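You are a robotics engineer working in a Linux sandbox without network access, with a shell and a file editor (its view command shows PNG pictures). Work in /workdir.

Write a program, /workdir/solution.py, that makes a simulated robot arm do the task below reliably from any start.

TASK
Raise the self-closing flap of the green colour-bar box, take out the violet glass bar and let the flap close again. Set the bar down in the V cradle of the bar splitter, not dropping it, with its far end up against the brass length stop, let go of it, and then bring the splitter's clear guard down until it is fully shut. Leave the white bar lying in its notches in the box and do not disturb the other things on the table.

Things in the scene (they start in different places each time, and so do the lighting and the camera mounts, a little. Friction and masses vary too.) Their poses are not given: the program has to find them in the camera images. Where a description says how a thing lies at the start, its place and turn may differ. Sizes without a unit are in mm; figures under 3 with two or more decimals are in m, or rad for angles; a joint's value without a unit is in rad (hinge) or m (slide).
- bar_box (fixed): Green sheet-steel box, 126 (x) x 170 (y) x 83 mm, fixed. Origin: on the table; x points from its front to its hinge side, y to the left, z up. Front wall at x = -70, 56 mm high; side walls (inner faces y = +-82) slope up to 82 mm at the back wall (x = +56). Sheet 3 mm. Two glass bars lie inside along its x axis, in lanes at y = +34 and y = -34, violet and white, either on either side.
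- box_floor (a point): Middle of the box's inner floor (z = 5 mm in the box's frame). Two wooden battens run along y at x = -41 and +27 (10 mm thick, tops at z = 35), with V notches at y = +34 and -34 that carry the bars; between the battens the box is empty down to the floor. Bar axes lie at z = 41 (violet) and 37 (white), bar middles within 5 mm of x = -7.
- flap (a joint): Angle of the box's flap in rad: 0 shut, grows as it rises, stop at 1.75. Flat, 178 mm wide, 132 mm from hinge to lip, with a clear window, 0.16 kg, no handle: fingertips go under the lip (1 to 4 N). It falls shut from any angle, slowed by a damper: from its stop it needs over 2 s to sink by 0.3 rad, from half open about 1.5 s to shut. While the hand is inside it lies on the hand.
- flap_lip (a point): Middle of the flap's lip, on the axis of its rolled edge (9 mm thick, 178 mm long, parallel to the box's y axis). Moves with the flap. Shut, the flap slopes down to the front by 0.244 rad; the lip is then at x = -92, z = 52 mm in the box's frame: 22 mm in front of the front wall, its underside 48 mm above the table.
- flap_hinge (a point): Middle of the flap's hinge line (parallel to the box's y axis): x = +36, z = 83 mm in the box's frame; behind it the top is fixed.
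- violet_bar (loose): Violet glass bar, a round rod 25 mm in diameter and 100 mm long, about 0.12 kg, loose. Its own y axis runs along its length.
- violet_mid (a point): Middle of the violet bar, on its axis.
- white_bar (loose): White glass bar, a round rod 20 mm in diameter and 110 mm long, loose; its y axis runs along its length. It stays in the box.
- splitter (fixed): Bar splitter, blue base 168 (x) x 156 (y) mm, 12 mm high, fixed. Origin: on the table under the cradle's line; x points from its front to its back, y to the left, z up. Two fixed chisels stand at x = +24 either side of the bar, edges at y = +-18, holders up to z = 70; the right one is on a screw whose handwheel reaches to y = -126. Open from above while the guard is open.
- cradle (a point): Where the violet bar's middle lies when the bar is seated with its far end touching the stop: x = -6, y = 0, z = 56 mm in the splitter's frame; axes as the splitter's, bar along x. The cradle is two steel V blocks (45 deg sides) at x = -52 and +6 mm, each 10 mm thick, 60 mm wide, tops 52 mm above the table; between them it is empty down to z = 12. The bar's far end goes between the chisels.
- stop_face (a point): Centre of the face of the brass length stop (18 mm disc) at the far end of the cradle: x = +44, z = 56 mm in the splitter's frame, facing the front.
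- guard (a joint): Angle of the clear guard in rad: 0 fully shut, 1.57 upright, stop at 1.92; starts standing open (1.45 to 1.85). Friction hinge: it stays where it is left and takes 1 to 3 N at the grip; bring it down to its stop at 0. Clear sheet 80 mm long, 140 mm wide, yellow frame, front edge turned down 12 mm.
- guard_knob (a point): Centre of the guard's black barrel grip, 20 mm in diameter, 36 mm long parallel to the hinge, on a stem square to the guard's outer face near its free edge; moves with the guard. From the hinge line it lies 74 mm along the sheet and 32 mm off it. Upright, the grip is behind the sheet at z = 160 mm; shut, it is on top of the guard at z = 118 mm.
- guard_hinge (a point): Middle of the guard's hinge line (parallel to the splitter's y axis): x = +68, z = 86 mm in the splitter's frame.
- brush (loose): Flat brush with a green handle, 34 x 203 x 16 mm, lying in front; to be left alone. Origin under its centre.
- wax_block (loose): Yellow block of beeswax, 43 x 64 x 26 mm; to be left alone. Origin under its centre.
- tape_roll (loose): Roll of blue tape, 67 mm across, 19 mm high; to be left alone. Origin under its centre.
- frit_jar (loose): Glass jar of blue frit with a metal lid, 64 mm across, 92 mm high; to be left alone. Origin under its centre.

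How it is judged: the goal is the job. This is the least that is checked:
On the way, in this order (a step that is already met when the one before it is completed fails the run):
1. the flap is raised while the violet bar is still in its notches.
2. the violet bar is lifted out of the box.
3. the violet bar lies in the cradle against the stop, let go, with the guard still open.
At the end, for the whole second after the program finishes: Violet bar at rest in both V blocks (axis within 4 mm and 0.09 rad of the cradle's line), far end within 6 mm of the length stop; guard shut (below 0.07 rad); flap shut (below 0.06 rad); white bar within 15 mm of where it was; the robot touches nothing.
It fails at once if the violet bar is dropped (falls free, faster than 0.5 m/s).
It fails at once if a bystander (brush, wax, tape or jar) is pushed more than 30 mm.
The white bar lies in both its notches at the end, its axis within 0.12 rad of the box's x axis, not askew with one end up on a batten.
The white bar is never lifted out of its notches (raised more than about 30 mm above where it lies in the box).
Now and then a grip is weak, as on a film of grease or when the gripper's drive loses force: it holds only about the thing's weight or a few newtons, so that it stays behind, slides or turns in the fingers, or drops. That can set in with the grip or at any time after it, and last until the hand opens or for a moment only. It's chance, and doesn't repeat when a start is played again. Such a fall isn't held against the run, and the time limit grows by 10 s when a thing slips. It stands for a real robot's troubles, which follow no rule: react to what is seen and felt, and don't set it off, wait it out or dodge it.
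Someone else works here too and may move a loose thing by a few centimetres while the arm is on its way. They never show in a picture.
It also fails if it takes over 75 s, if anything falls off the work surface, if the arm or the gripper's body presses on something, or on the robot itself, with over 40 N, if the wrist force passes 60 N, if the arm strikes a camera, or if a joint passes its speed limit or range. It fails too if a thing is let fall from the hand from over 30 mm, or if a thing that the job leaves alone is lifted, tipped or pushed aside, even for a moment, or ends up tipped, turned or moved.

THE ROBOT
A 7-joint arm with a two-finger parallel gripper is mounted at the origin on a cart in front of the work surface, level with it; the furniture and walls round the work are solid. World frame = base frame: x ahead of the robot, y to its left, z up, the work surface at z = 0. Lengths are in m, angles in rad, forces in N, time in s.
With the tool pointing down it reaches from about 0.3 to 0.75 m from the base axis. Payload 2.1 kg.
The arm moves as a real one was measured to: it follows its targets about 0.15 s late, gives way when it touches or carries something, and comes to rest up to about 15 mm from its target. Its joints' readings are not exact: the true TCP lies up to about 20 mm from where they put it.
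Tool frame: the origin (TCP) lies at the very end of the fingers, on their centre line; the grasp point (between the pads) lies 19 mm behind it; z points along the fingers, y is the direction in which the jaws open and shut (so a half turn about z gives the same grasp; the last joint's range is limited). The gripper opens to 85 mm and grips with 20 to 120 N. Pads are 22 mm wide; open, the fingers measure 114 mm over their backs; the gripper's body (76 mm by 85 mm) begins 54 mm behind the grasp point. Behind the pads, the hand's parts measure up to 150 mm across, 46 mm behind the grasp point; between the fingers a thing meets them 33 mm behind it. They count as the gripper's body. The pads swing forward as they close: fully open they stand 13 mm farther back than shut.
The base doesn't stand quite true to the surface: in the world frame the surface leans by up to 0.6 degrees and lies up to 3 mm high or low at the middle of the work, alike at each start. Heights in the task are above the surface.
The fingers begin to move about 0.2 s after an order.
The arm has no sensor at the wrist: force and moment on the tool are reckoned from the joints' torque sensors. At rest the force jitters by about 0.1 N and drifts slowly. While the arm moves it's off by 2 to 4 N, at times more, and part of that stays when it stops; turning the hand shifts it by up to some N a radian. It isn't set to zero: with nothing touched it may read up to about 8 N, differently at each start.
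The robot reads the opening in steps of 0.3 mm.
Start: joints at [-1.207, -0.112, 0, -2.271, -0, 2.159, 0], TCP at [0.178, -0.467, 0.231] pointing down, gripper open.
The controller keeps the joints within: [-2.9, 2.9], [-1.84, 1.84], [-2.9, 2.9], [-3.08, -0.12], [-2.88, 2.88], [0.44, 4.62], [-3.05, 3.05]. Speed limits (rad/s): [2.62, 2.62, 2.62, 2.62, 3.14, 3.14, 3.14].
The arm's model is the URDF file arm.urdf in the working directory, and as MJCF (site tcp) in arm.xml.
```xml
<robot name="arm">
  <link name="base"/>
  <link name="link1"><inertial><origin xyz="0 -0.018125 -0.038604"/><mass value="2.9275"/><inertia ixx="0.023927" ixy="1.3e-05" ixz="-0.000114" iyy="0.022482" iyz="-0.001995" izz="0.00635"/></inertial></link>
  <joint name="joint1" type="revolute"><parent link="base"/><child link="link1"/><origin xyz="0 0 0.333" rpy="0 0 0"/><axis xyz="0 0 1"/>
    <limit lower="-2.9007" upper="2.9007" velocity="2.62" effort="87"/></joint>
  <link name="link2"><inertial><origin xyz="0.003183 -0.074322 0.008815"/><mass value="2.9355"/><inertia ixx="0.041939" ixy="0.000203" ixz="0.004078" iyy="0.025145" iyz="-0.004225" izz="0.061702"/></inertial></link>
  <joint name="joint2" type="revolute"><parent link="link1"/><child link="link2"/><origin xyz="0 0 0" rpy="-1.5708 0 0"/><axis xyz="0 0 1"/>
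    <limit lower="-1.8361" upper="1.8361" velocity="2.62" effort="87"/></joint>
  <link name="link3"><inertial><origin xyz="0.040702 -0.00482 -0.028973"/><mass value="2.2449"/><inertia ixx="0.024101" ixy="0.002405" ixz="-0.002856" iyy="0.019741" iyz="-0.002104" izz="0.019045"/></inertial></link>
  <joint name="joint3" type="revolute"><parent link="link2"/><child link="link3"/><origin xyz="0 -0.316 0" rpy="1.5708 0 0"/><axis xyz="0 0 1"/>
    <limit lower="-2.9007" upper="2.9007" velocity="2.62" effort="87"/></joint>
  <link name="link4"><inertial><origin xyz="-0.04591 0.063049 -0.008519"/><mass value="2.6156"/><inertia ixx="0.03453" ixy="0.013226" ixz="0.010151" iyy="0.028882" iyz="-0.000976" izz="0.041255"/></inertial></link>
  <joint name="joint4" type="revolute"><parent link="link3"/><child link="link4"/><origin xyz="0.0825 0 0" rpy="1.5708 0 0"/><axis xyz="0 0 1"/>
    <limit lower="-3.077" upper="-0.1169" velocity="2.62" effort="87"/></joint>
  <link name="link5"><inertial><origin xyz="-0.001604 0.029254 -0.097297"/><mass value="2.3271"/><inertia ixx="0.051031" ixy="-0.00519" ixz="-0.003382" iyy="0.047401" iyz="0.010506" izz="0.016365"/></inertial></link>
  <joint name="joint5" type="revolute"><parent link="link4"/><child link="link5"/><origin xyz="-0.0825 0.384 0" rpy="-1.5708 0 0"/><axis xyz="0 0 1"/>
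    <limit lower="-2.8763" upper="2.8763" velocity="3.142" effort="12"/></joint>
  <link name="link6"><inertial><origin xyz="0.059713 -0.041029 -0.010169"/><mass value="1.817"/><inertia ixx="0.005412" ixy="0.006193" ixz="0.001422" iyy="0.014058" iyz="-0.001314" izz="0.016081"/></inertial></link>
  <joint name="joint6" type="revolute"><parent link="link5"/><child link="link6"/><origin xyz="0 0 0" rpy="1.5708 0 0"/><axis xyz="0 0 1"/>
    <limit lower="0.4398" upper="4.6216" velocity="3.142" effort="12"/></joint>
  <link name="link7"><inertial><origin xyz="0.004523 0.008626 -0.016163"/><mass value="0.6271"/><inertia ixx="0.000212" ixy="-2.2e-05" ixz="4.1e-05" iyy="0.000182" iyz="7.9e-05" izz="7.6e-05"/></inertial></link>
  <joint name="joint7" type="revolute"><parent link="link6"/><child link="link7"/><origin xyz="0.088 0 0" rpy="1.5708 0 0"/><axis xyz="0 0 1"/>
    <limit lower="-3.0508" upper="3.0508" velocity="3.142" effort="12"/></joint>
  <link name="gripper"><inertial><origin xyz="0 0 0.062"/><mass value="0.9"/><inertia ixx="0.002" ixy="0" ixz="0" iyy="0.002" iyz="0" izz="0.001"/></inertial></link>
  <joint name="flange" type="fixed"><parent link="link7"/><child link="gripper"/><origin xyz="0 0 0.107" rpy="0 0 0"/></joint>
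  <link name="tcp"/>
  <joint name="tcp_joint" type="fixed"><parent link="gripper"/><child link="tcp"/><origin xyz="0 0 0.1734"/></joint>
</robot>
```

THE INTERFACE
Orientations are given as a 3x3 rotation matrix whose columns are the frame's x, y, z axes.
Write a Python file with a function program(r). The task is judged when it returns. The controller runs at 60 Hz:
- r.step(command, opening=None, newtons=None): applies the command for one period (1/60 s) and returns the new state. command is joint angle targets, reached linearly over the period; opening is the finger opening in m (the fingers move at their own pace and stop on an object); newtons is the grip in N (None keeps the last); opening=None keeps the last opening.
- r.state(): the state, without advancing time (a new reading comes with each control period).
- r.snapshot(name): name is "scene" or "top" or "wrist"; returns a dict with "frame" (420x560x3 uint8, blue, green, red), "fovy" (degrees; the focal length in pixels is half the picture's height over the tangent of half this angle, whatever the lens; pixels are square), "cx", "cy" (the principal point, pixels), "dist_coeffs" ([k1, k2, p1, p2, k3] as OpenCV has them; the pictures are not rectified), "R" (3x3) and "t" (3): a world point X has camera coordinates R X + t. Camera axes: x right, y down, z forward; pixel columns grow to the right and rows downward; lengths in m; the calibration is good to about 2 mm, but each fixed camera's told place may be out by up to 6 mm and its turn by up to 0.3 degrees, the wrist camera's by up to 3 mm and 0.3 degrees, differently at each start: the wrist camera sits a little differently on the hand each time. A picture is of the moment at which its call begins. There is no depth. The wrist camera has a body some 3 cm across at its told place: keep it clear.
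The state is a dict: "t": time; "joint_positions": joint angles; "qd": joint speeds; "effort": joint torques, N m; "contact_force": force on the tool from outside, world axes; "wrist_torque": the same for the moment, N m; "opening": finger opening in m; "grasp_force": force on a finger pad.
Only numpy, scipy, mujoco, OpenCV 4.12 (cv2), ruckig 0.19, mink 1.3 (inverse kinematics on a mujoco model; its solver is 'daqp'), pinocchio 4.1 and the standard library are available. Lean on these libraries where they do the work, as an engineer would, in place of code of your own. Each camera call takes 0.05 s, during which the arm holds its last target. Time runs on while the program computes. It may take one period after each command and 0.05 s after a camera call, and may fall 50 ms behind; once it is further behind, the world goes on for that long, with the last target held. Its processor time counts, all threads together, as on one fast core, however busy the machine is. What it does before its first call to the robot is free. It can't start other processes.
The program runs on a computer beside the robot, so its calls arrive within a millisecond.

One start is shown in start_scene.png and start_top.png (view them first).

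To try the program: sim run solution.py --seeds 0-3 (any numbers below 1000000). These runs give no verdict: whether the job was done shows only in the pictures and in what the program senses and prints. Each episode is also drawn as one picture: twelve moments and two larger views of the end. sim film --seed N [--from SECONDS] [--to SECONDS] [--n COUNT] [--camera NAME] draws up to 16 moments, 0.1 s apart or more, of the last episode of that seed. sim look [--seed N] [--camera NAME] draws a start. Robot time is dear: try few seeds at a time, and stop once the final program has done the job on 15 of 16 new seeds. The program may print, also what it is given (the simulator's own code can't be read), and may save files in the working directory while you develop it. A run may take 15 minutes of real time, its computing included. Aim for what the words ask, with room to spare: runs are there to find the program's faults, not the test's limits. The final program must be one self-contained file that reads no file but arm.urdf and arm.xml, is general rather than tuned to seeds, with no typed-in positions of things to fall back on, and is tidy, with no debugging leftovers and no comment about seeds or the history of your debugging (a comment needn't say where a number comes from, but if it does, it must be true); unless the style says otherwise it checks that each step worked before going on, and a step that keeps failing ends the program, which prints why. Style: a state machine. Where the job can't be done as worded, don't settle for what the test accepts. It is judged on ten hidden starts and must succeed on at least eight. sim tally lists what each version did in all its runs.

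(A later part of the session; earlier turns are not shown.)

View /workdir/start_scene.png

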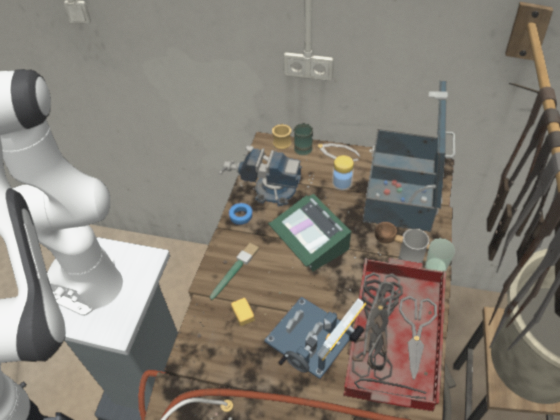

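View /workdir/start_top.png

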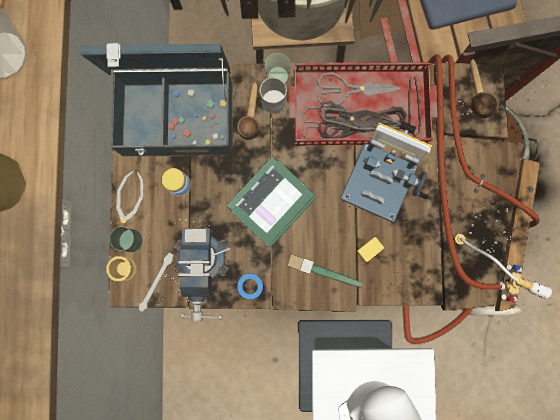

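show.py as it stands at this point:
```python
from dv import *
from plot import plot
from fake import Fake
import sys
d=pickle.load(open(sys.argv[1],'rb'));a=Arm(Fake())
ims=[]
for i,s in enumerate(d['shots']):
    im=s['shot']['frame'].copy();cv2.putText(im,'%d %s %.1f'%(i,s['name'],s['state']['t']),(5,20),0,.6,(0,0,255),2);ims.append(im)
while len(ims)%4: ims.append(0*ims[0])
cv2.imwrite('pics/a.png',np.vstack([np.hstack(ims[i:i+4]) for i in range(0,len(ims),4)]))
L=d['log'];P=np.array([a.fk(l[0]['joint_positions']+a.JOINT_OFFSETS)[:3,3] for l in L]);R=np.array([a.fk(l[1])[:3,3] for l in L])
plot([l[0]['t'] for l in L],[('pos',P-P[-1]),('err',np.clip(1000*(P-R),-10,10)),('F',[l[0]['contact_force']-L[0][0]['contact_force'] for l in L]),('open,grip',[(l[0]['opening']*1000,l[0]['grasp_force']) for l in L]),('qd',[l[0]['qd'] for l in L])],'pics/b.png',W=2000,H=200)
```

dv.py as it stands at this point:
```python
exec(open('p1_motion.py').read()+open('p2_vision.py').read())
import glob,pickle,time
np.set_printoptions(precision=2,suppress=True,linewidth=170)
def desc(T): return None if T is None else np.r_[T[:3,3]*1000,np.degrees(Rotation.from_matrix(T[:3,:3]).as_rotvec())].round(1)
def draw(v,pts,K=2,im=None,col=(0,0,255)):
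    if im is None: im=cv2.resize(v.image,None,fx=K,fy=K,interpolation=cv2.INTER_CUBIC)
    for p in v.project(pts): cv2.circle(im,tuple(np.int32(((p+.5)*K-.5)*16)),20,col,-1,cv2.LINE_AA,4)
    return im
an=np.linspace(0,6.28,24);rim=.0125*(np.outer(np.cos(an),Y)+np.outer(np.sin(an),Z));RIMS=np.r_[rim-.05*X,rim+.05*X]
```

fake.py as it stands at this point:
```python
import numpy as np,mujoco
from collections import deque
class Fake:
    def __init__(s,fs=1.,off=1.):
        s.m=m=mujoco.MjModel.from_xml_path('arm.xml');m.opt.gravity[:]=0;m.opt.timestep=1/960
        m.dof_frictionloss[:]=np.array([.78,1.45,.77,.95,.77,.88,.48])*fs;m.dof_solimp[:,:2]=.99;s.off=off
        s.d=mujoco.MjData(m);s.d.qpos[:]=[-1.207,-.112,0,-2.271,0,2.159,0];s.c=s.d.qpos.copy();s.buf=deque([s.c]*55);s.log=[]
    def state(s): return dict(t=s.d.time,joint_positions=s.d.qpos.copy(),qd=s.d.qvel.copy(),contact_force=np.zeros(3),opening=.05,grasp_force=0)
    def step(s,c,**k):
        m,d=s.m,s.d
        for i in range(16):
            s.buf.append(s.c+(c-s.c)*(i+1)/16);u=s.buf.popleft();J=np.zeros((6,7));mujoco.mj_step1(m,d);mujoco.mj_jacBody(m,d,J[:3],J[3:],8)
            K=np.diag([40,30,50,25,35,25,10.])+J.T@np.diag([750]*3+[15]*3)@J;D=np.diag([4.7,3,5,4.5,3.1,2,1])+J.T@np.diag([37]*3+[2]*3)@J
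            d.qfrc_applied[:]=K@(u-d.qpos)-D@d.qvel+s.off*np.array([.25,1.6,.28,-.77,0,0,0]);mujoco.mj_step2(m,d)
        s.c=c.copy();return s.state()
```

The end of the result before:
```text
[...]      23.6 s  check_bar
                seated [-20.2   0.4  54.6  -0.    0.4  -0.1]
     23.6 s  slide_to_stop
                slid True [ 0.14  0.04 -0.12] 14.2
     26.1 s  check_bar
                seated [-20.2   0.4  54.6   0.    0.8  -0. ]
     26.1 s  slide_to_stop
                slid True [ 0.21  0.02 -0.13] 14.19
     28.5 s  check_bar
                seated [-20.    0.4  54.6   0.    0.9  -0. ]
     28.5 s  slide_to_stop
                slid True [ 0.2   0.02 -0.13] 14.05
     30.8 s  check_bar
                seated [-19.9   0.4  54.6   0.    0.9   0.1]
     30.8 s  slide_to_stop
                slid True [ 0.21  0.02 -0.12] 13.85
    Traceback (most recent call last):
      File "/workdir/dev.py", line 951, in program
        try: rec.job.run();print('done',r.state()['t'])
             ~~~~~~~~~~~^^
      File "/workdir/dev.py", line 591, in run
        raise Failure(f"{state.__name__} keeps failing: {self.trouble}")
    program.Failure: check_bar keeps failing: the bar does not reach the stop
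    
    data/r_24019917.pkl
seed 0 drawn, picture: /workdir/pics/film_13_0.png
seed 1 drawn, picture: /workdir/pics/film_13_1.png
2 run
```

```bash
cd /workdir; python3 show.py data/r_24019917.pkl; cp pics/b.png pics/c.png; python3 show.py data/r_24032567.pkl; python3 - <<'E'
from dv import *
from fake import Fake
a=Arm(Fake())
for f,t0,t1 in (('data/r_24019917.pkl',24.3,26.1),('data/r_24032567.pkl',23.6,24.8)):
  d=pickle.load(open(f,'rb'));B=d['splitter']
  for s,ref,c in d['log'][::2]:
    if t0<s['t']<t1:
        T=local(B,a.fk(s['joint_positions']+a.JOINT_OFFSETS));F=B[:3,:3].T@s['contact_force']
        print(round(s['t'],2),T[:3,3]*1000,position(B,a.fk(ref)) if 0 else local(B,a.fk(ref))[:3,3]*1000,F,round(s['opening']*1000,1),round(s['grasp_force']))
E
```

View /workdir/pics/a.png

View /workdir/pics/b.png

```text
24.31 [-28.15  -0.07  45.13] [-27.54  -0.03  44.81] [1.5  0.54 0.62] 44.0 0
24.34 [-28.15  -0.07  45.13] [-27.55  -0.03  44.82] [1.4  0.41 0.26] 44.0 0
24.38 [-28.15  -0.07  45.13] [-27.55  -0.03  44.82] [1.29 0.77 0.43] 44.0 0
24.41 [-28.15  -0.07  45.13] [-27.55  -0.03  44.82] [1.16 0.59 0.05] 44.0 0
24.44 [-28.16  -0.07  45.12] [-27.55  -0.03  44.82] [1.05 0.67 0.27] 44.0 0
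24.48 [-28.15  -0.07  45.13] [-27.55  -0.03  44.82] [ 1.18  0.46 -0.04] 44.0 0
24.51 [-28.15  -0.07  45.12] [-27.55  -0.03  44.82] [1.16 0.8  0.1 ] 44.0 0
24.54 [-28.15  -0.07  45.13] [-27.55  -0.03  44.82] [ 1.27  0.58 -0.03] 44.0 0
24.57 [-28.15  -0.07  45.13] [-27.55  -0.03  44.82] [1.3  0.65 0.05] 44.0 0
24.61 [-28.15  -0.07  45.13] [-27.55  -0.03  44.82] [1.34 0.76 0.04] 44.0 0
24.64 [-28.15  -0.07  45.13] [-27.55  -0.03  44.82] [ 1.44  0.75 -0.09] 44.0 0
24.68 [-28.16  -0.07  45.12] [-27.55  -0.03  44.82] [ 1.26  0.83 -0.05] 42.0 0
24.71 [-28.15  -0.07  45.12] [-27.55  -0.03  44.82] [1.19 0.77 0.05] 39.6 0
24.74 [-28.15  -0.07  45.12] [-27.55  -0.03  44.82] [1.25 0.78 0.14] 37.4 0
24.77 [-28.16  -0.07  45.12] [-27.55  -0.03  44.82] [1.25 0.76 0.14] 34.9 0
24.81 [-28.15  -0.07  45.13] [-27.55  -0.03  44.82] [1.22 0.8  0.17] 32.5 0
24.84 [-28.15  -0.07  45.13] [-27.55  -0.03  44.82] [1.17 0.68 0.15] 30.0 0
24.88 [-28.15  -0.07  45.12] [-27.55  -0.03  44.82] [-0.17  4.19  1.25] 27.8 3
24.91 [-28.28   1.1   45.37] [-27.55  -0.03  44.82] [1.73 2.79 0.59] 25.4 1
24.94 [-28.32   1.7   45.51] [-27.55  -0.03  44.82] [-0.23 -0.36  1.05] 24.3 20
24.98 [-28.29   1.59  45.5 ] [-27.55  -0.03  44.82] [-0.04  0.08  0.32] 24.3 20
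25.01 [-28.29   1.6   45.5 ] [-27.55  -0.03  44.82] [0.02 0.52 0.11] 24.3 20
25.04 [-28.29   1.6   45.5 ] [-27.55  -0.03  44.82] [0.06 0.39 0.33] 24.3 20
25.07 [-28.29   1.6   45.5 ] [-28.28   1.59  45.49] [0.1  0.42 0.42] 24.3 20
25.11 [-28.29   1.6   45.5 ] [-28.28   1.59  45.49] [0.05 0.51 0.37] 24.3 20
25.14 [-28.29   1.59  45.5 ] [-28.28   1.59  45.49] [0.08 0.48 0.37] 24.3 20
25.18 [-28.29   1.6   45.5 ] [-28.28   1.59  45.49] [0.11 0.53 0.45] 24.3 20
25.21 [-28.29   1.6   45.5 ] [-28.28   1.59  45.49] [0.05 0.48 0.48] 24.3 20
25.24 [-28.29   1.59  45.5 ] [-28.28   1.59  45.49] [0.08 0.51 0.44] 24.3 20
25.27 [-28.29   1.6   45.5 ] [-28.28   1.59  45.49] [0.05 0.46 0.49] 24.3 20
25.31 [-28.29   1.6   45.5 ] [-28.27   1.59  45.49] [0.14 0.51 0.42] 24.3 20
25.34 [-28.29   1.6   45.5 ] [-28.23   1.59  45.49] [0.05 0.52 0.41] 24.3 20
25.38 [-28.29   1.6   45.5 ] [-28.15   1.59  45.49] [-0.09  0.42  0.34] 24.3 20
25.41 [-28.26   1.63  45.52] [-28.     1.59  45.48] [-0.72 -0.28  0.88] 24.3 20
25.44 [-28.23   1.64  45.49] [-27.78   1.59  45.47] [-2.34 -0.49  2.85] 24.3 20
25.48 [-28.19   1.64  45.44] [-27.48   1.59  45.45] [-4.59 -0.93  5.33] 24.3 20
25.51 [-28.15   1.64  45.38] [-27.1    1.59  45.43] [-6.55 -1.48  7.99] 24.3 21
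25.54 [-28.13   1.65  45.36] [-28.14   1.63  45.37] [-7.61 -2.1   9.28] 24.3 21
25.57 [-28.12   1.64  45.37] [-28.14   1.63  45.37] [-7.59 -1.77  9.04] 24.3 21
25.61 [-28.13   1.69  45.48] [-28.14   1.63  45.37] [-2.87 -1.09  2.47] 24.3 20
25.64 [-28.19   1.66  45.47] [-28.14   1.63  45.37] [-1.39 -0.73  2.01] 24.3 20
25.68 [-28.19   1.66  45.47] [-28.14   1.63  45.37] [-1.33 -0.62  1.79] 24.3 20
25.71 [-28.19   1.66  45.47] [-28.14   1.63  45.37] [-1.25 -0.5   1.89] 24.3 20
25.74 [-28.19   1.66  45.47] [-28.14   1.63  45.37] [ 1.48  0.11 -0.79] 25.1 0
25.77 [-28.19   1.66  45.47] [-28.14   1.63  45.37] [ 1.31  0.86 -0.29] 27.3 0
25.81 [-28.19   1.66  45.47] [-28.14   1.63  45.37] [ 1.06  0.53 -0.81] 29.8 0
25.84 [-28.2    1.66  45.47] [-28.14   1.63  45.37] [ 1.26  0.83 -0.72] 32.2 0
25.88 [-28.19   1.66  45.47] [-28.14   1.63  45.37] [ 0.98  0.83 -0.78] 34.7 0
25.91 [-28.2    1.66  45.47] [-28.14   1.63  45.37] [ 0.78  0.71 -0.88] 36.9 0
25.94 [-28.2    1.66  45.47] [-28.14   1.63  45.37] [ 0.99  0.9  -0.76] 39.3 0
25.98 [-28.2    1.66  45.47] [-28.14   1.63  45.37] [ 1.4   0.66 -0.81] 41.8 0
26.01 [-28.2    1.66  45.47] [-28.14   1.63  45.37] [ 1.37  0.67 -0.72] 43.7 0
26.04 [-28.19   1.66  45.47] [-28.14   1.63  45.37] [ 1.53  0.35 -0.77] 44.0 0
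26.07 [-28.19   1.66  45.47] [-28.14   1.63  45.37] [ 1.52  0.25 -0.83] 44.0 0
23.63 [-29.36  -0.58  46.03] [-29.36  -0.59  46.02] [-1.31  0.9  -6.23] 24.3 20
23.67 [-29.36  -0.58  46.03] [-29.36  -0.59  46.02] [-1.34  0.89 -6.22] 24.3 20
23.7 [-29.36  -0.58  46.03] [-29.36  -0.59  46.02] [-1.32  0.91 -6.07] 24.3 20
23.73 [-29.36  -0.58  46.03] [-29.36  -0.59  46.02] [-1.36  0.85 -6.21] 24.3 20
23.77 [-29.36  -0.58  46.03] [-29.35  -0.59  46.02] [-1.34  0.86 -6.2 ] 24.3 20
23.8 [-29.36  -0.58  46.03] [-29.33  -0.59  46.02] [-1.34  0.87 -6.16] 24.3 20
23.83 [-29.35  -0.59  46.03] [-29.28  -0.59  46.01] [-1.53  0.93 -6.18] 24.3 20
23.87 [-29.3   -0.59  46.07] [-29.16  -0.59  46.01] [-2.45  1.04 -6.33] 24.3 20
23.9 [-29.27  -0.58  46.06] [-28.98  -0.59  46.  ] [-2.99  0.76 -5.88] 24.3 20
23.93 [-29.19  -0.58  46.05] [-28.71  -0.59  45.99] [-3.36  1.16 -5.76] 24.3 20
23.97 [-29.06  -0.58  46.04] [-28.37  -0.59  45.97] [-4.44  0.89 -5.72] 24.3 20
24.0 [-28.9   -0.57  46.02] [-27.96  -0.59  45.95] [-4.91  0.46 -4.73] 24.3 20
24.03 [-28.7   -0.57  46.01] [-27.46  -0.59  45.93] [-4.41  0.75 -4.69] 24.3 20
24.07 [-28.42  -0.57  46.03] [-26.9   -0.6   45.91] [-3.88  0.52 -5.99] 24.3 20
24.1 [-28.01  -0.57  46.06] [-26.29  -0.6   45.88] [-3.3   0.89 -6.42] 24.3 20
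24.13 [-27.41  -0.56  46.07] [-25.64  -0.6   45.85] [-3.35  0.96 -6.56] 24.3 20
24.17 [-26.7   -0.56  46.05] [-24.98  -0.6   45.82] [-3.99  0.79 -5.44] 24.3 20
24.2 [-25.94  -0.56  46.03] [-24.32  -0.6   45.79] [-4.52  0.22 -4.53] 24.3 20
24.23 [-25.22  -0.56  46.01] [-23.66  -0.6   45.76] [-4.5   0.43 -4.15] 24.3 20
24.27 [-24.55  -0.57  46.01] [-23.    -0.6   45.73] [-4.99  0.35 -4.22] 24.3 20
24.3 [-23.93  -0.56  46.01] [-22.34  -0.6   45.7 ] [-5.28 -0.08 -4.39] 24.3 20
24.33 [-23.33  -0.56  46.02] [-21.68  -0.6   45.67] [-5.01 -0.46 -3.76] 24.3 20
24.37 [-22.73  -0.55  46.02] [-21.01  -0.6   45.64] [-4.68 -0.32 -3.37] 24.3 20
24.4 [-22.13  -0.55  46.02] [-20.35  -0.6   45.61] [-5.67 -0.42 -3.19] 24.3 20
24.43 [-21.53  -0.55  46.02] [-21.83  -0.56  46.01] [-5.86 -0.59 -3.05] 24.3 20
24.47 [-20.93  -0.54  46.02] [-21.83  -0.56  46.01] [-6.89 -0.27 -3.84] 24.3 20
24.5 [-20.32  -0.54  46.05] [-21.83  -0.56  46.01] [-5.94  0.99 -5.25] 24.3 20
24.53 [-20.22  -0.55  46.07] [-21.83  -0.56  46.01] [-4.75  1.09 -5.93] 24.3 20
24.57 [-20.22  -0.55  46.07] [-21.83  -0.56  46.01] [-4.49  1.92 -6.09] 24.3 20
24.6 [-20.22  -0.55  46.07] [-21.83  -0.56  46.01] [-4.32  1.73 -5.68] 24.3 20
24.63 [-20.22  -0.55  46.06] [-21.83  -0.56  46.01] [-4.38  1.74 -5.91] 24.3 20
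24.67 [-20.23  -0.55  46.06] [-21.83  -0.56  46.01] [-4.94  1.8  -5.86] 26.2 0
24.7 [-20.23  -0.55  46.06] [-21.83  -0.56  46.01] [-4.88  1.79 -5.44] 28.7 0
24.73 [-20.23  -0.55  46.06] [-21.83  -0.56  46.01] [-5.27  1.59 -5.55] 30.8 0
24.77 [-20.22  -0.55  46.06] [-21.83  -0.56  46.01] [-5.1   1.78 -5.48] 33.3 0
```

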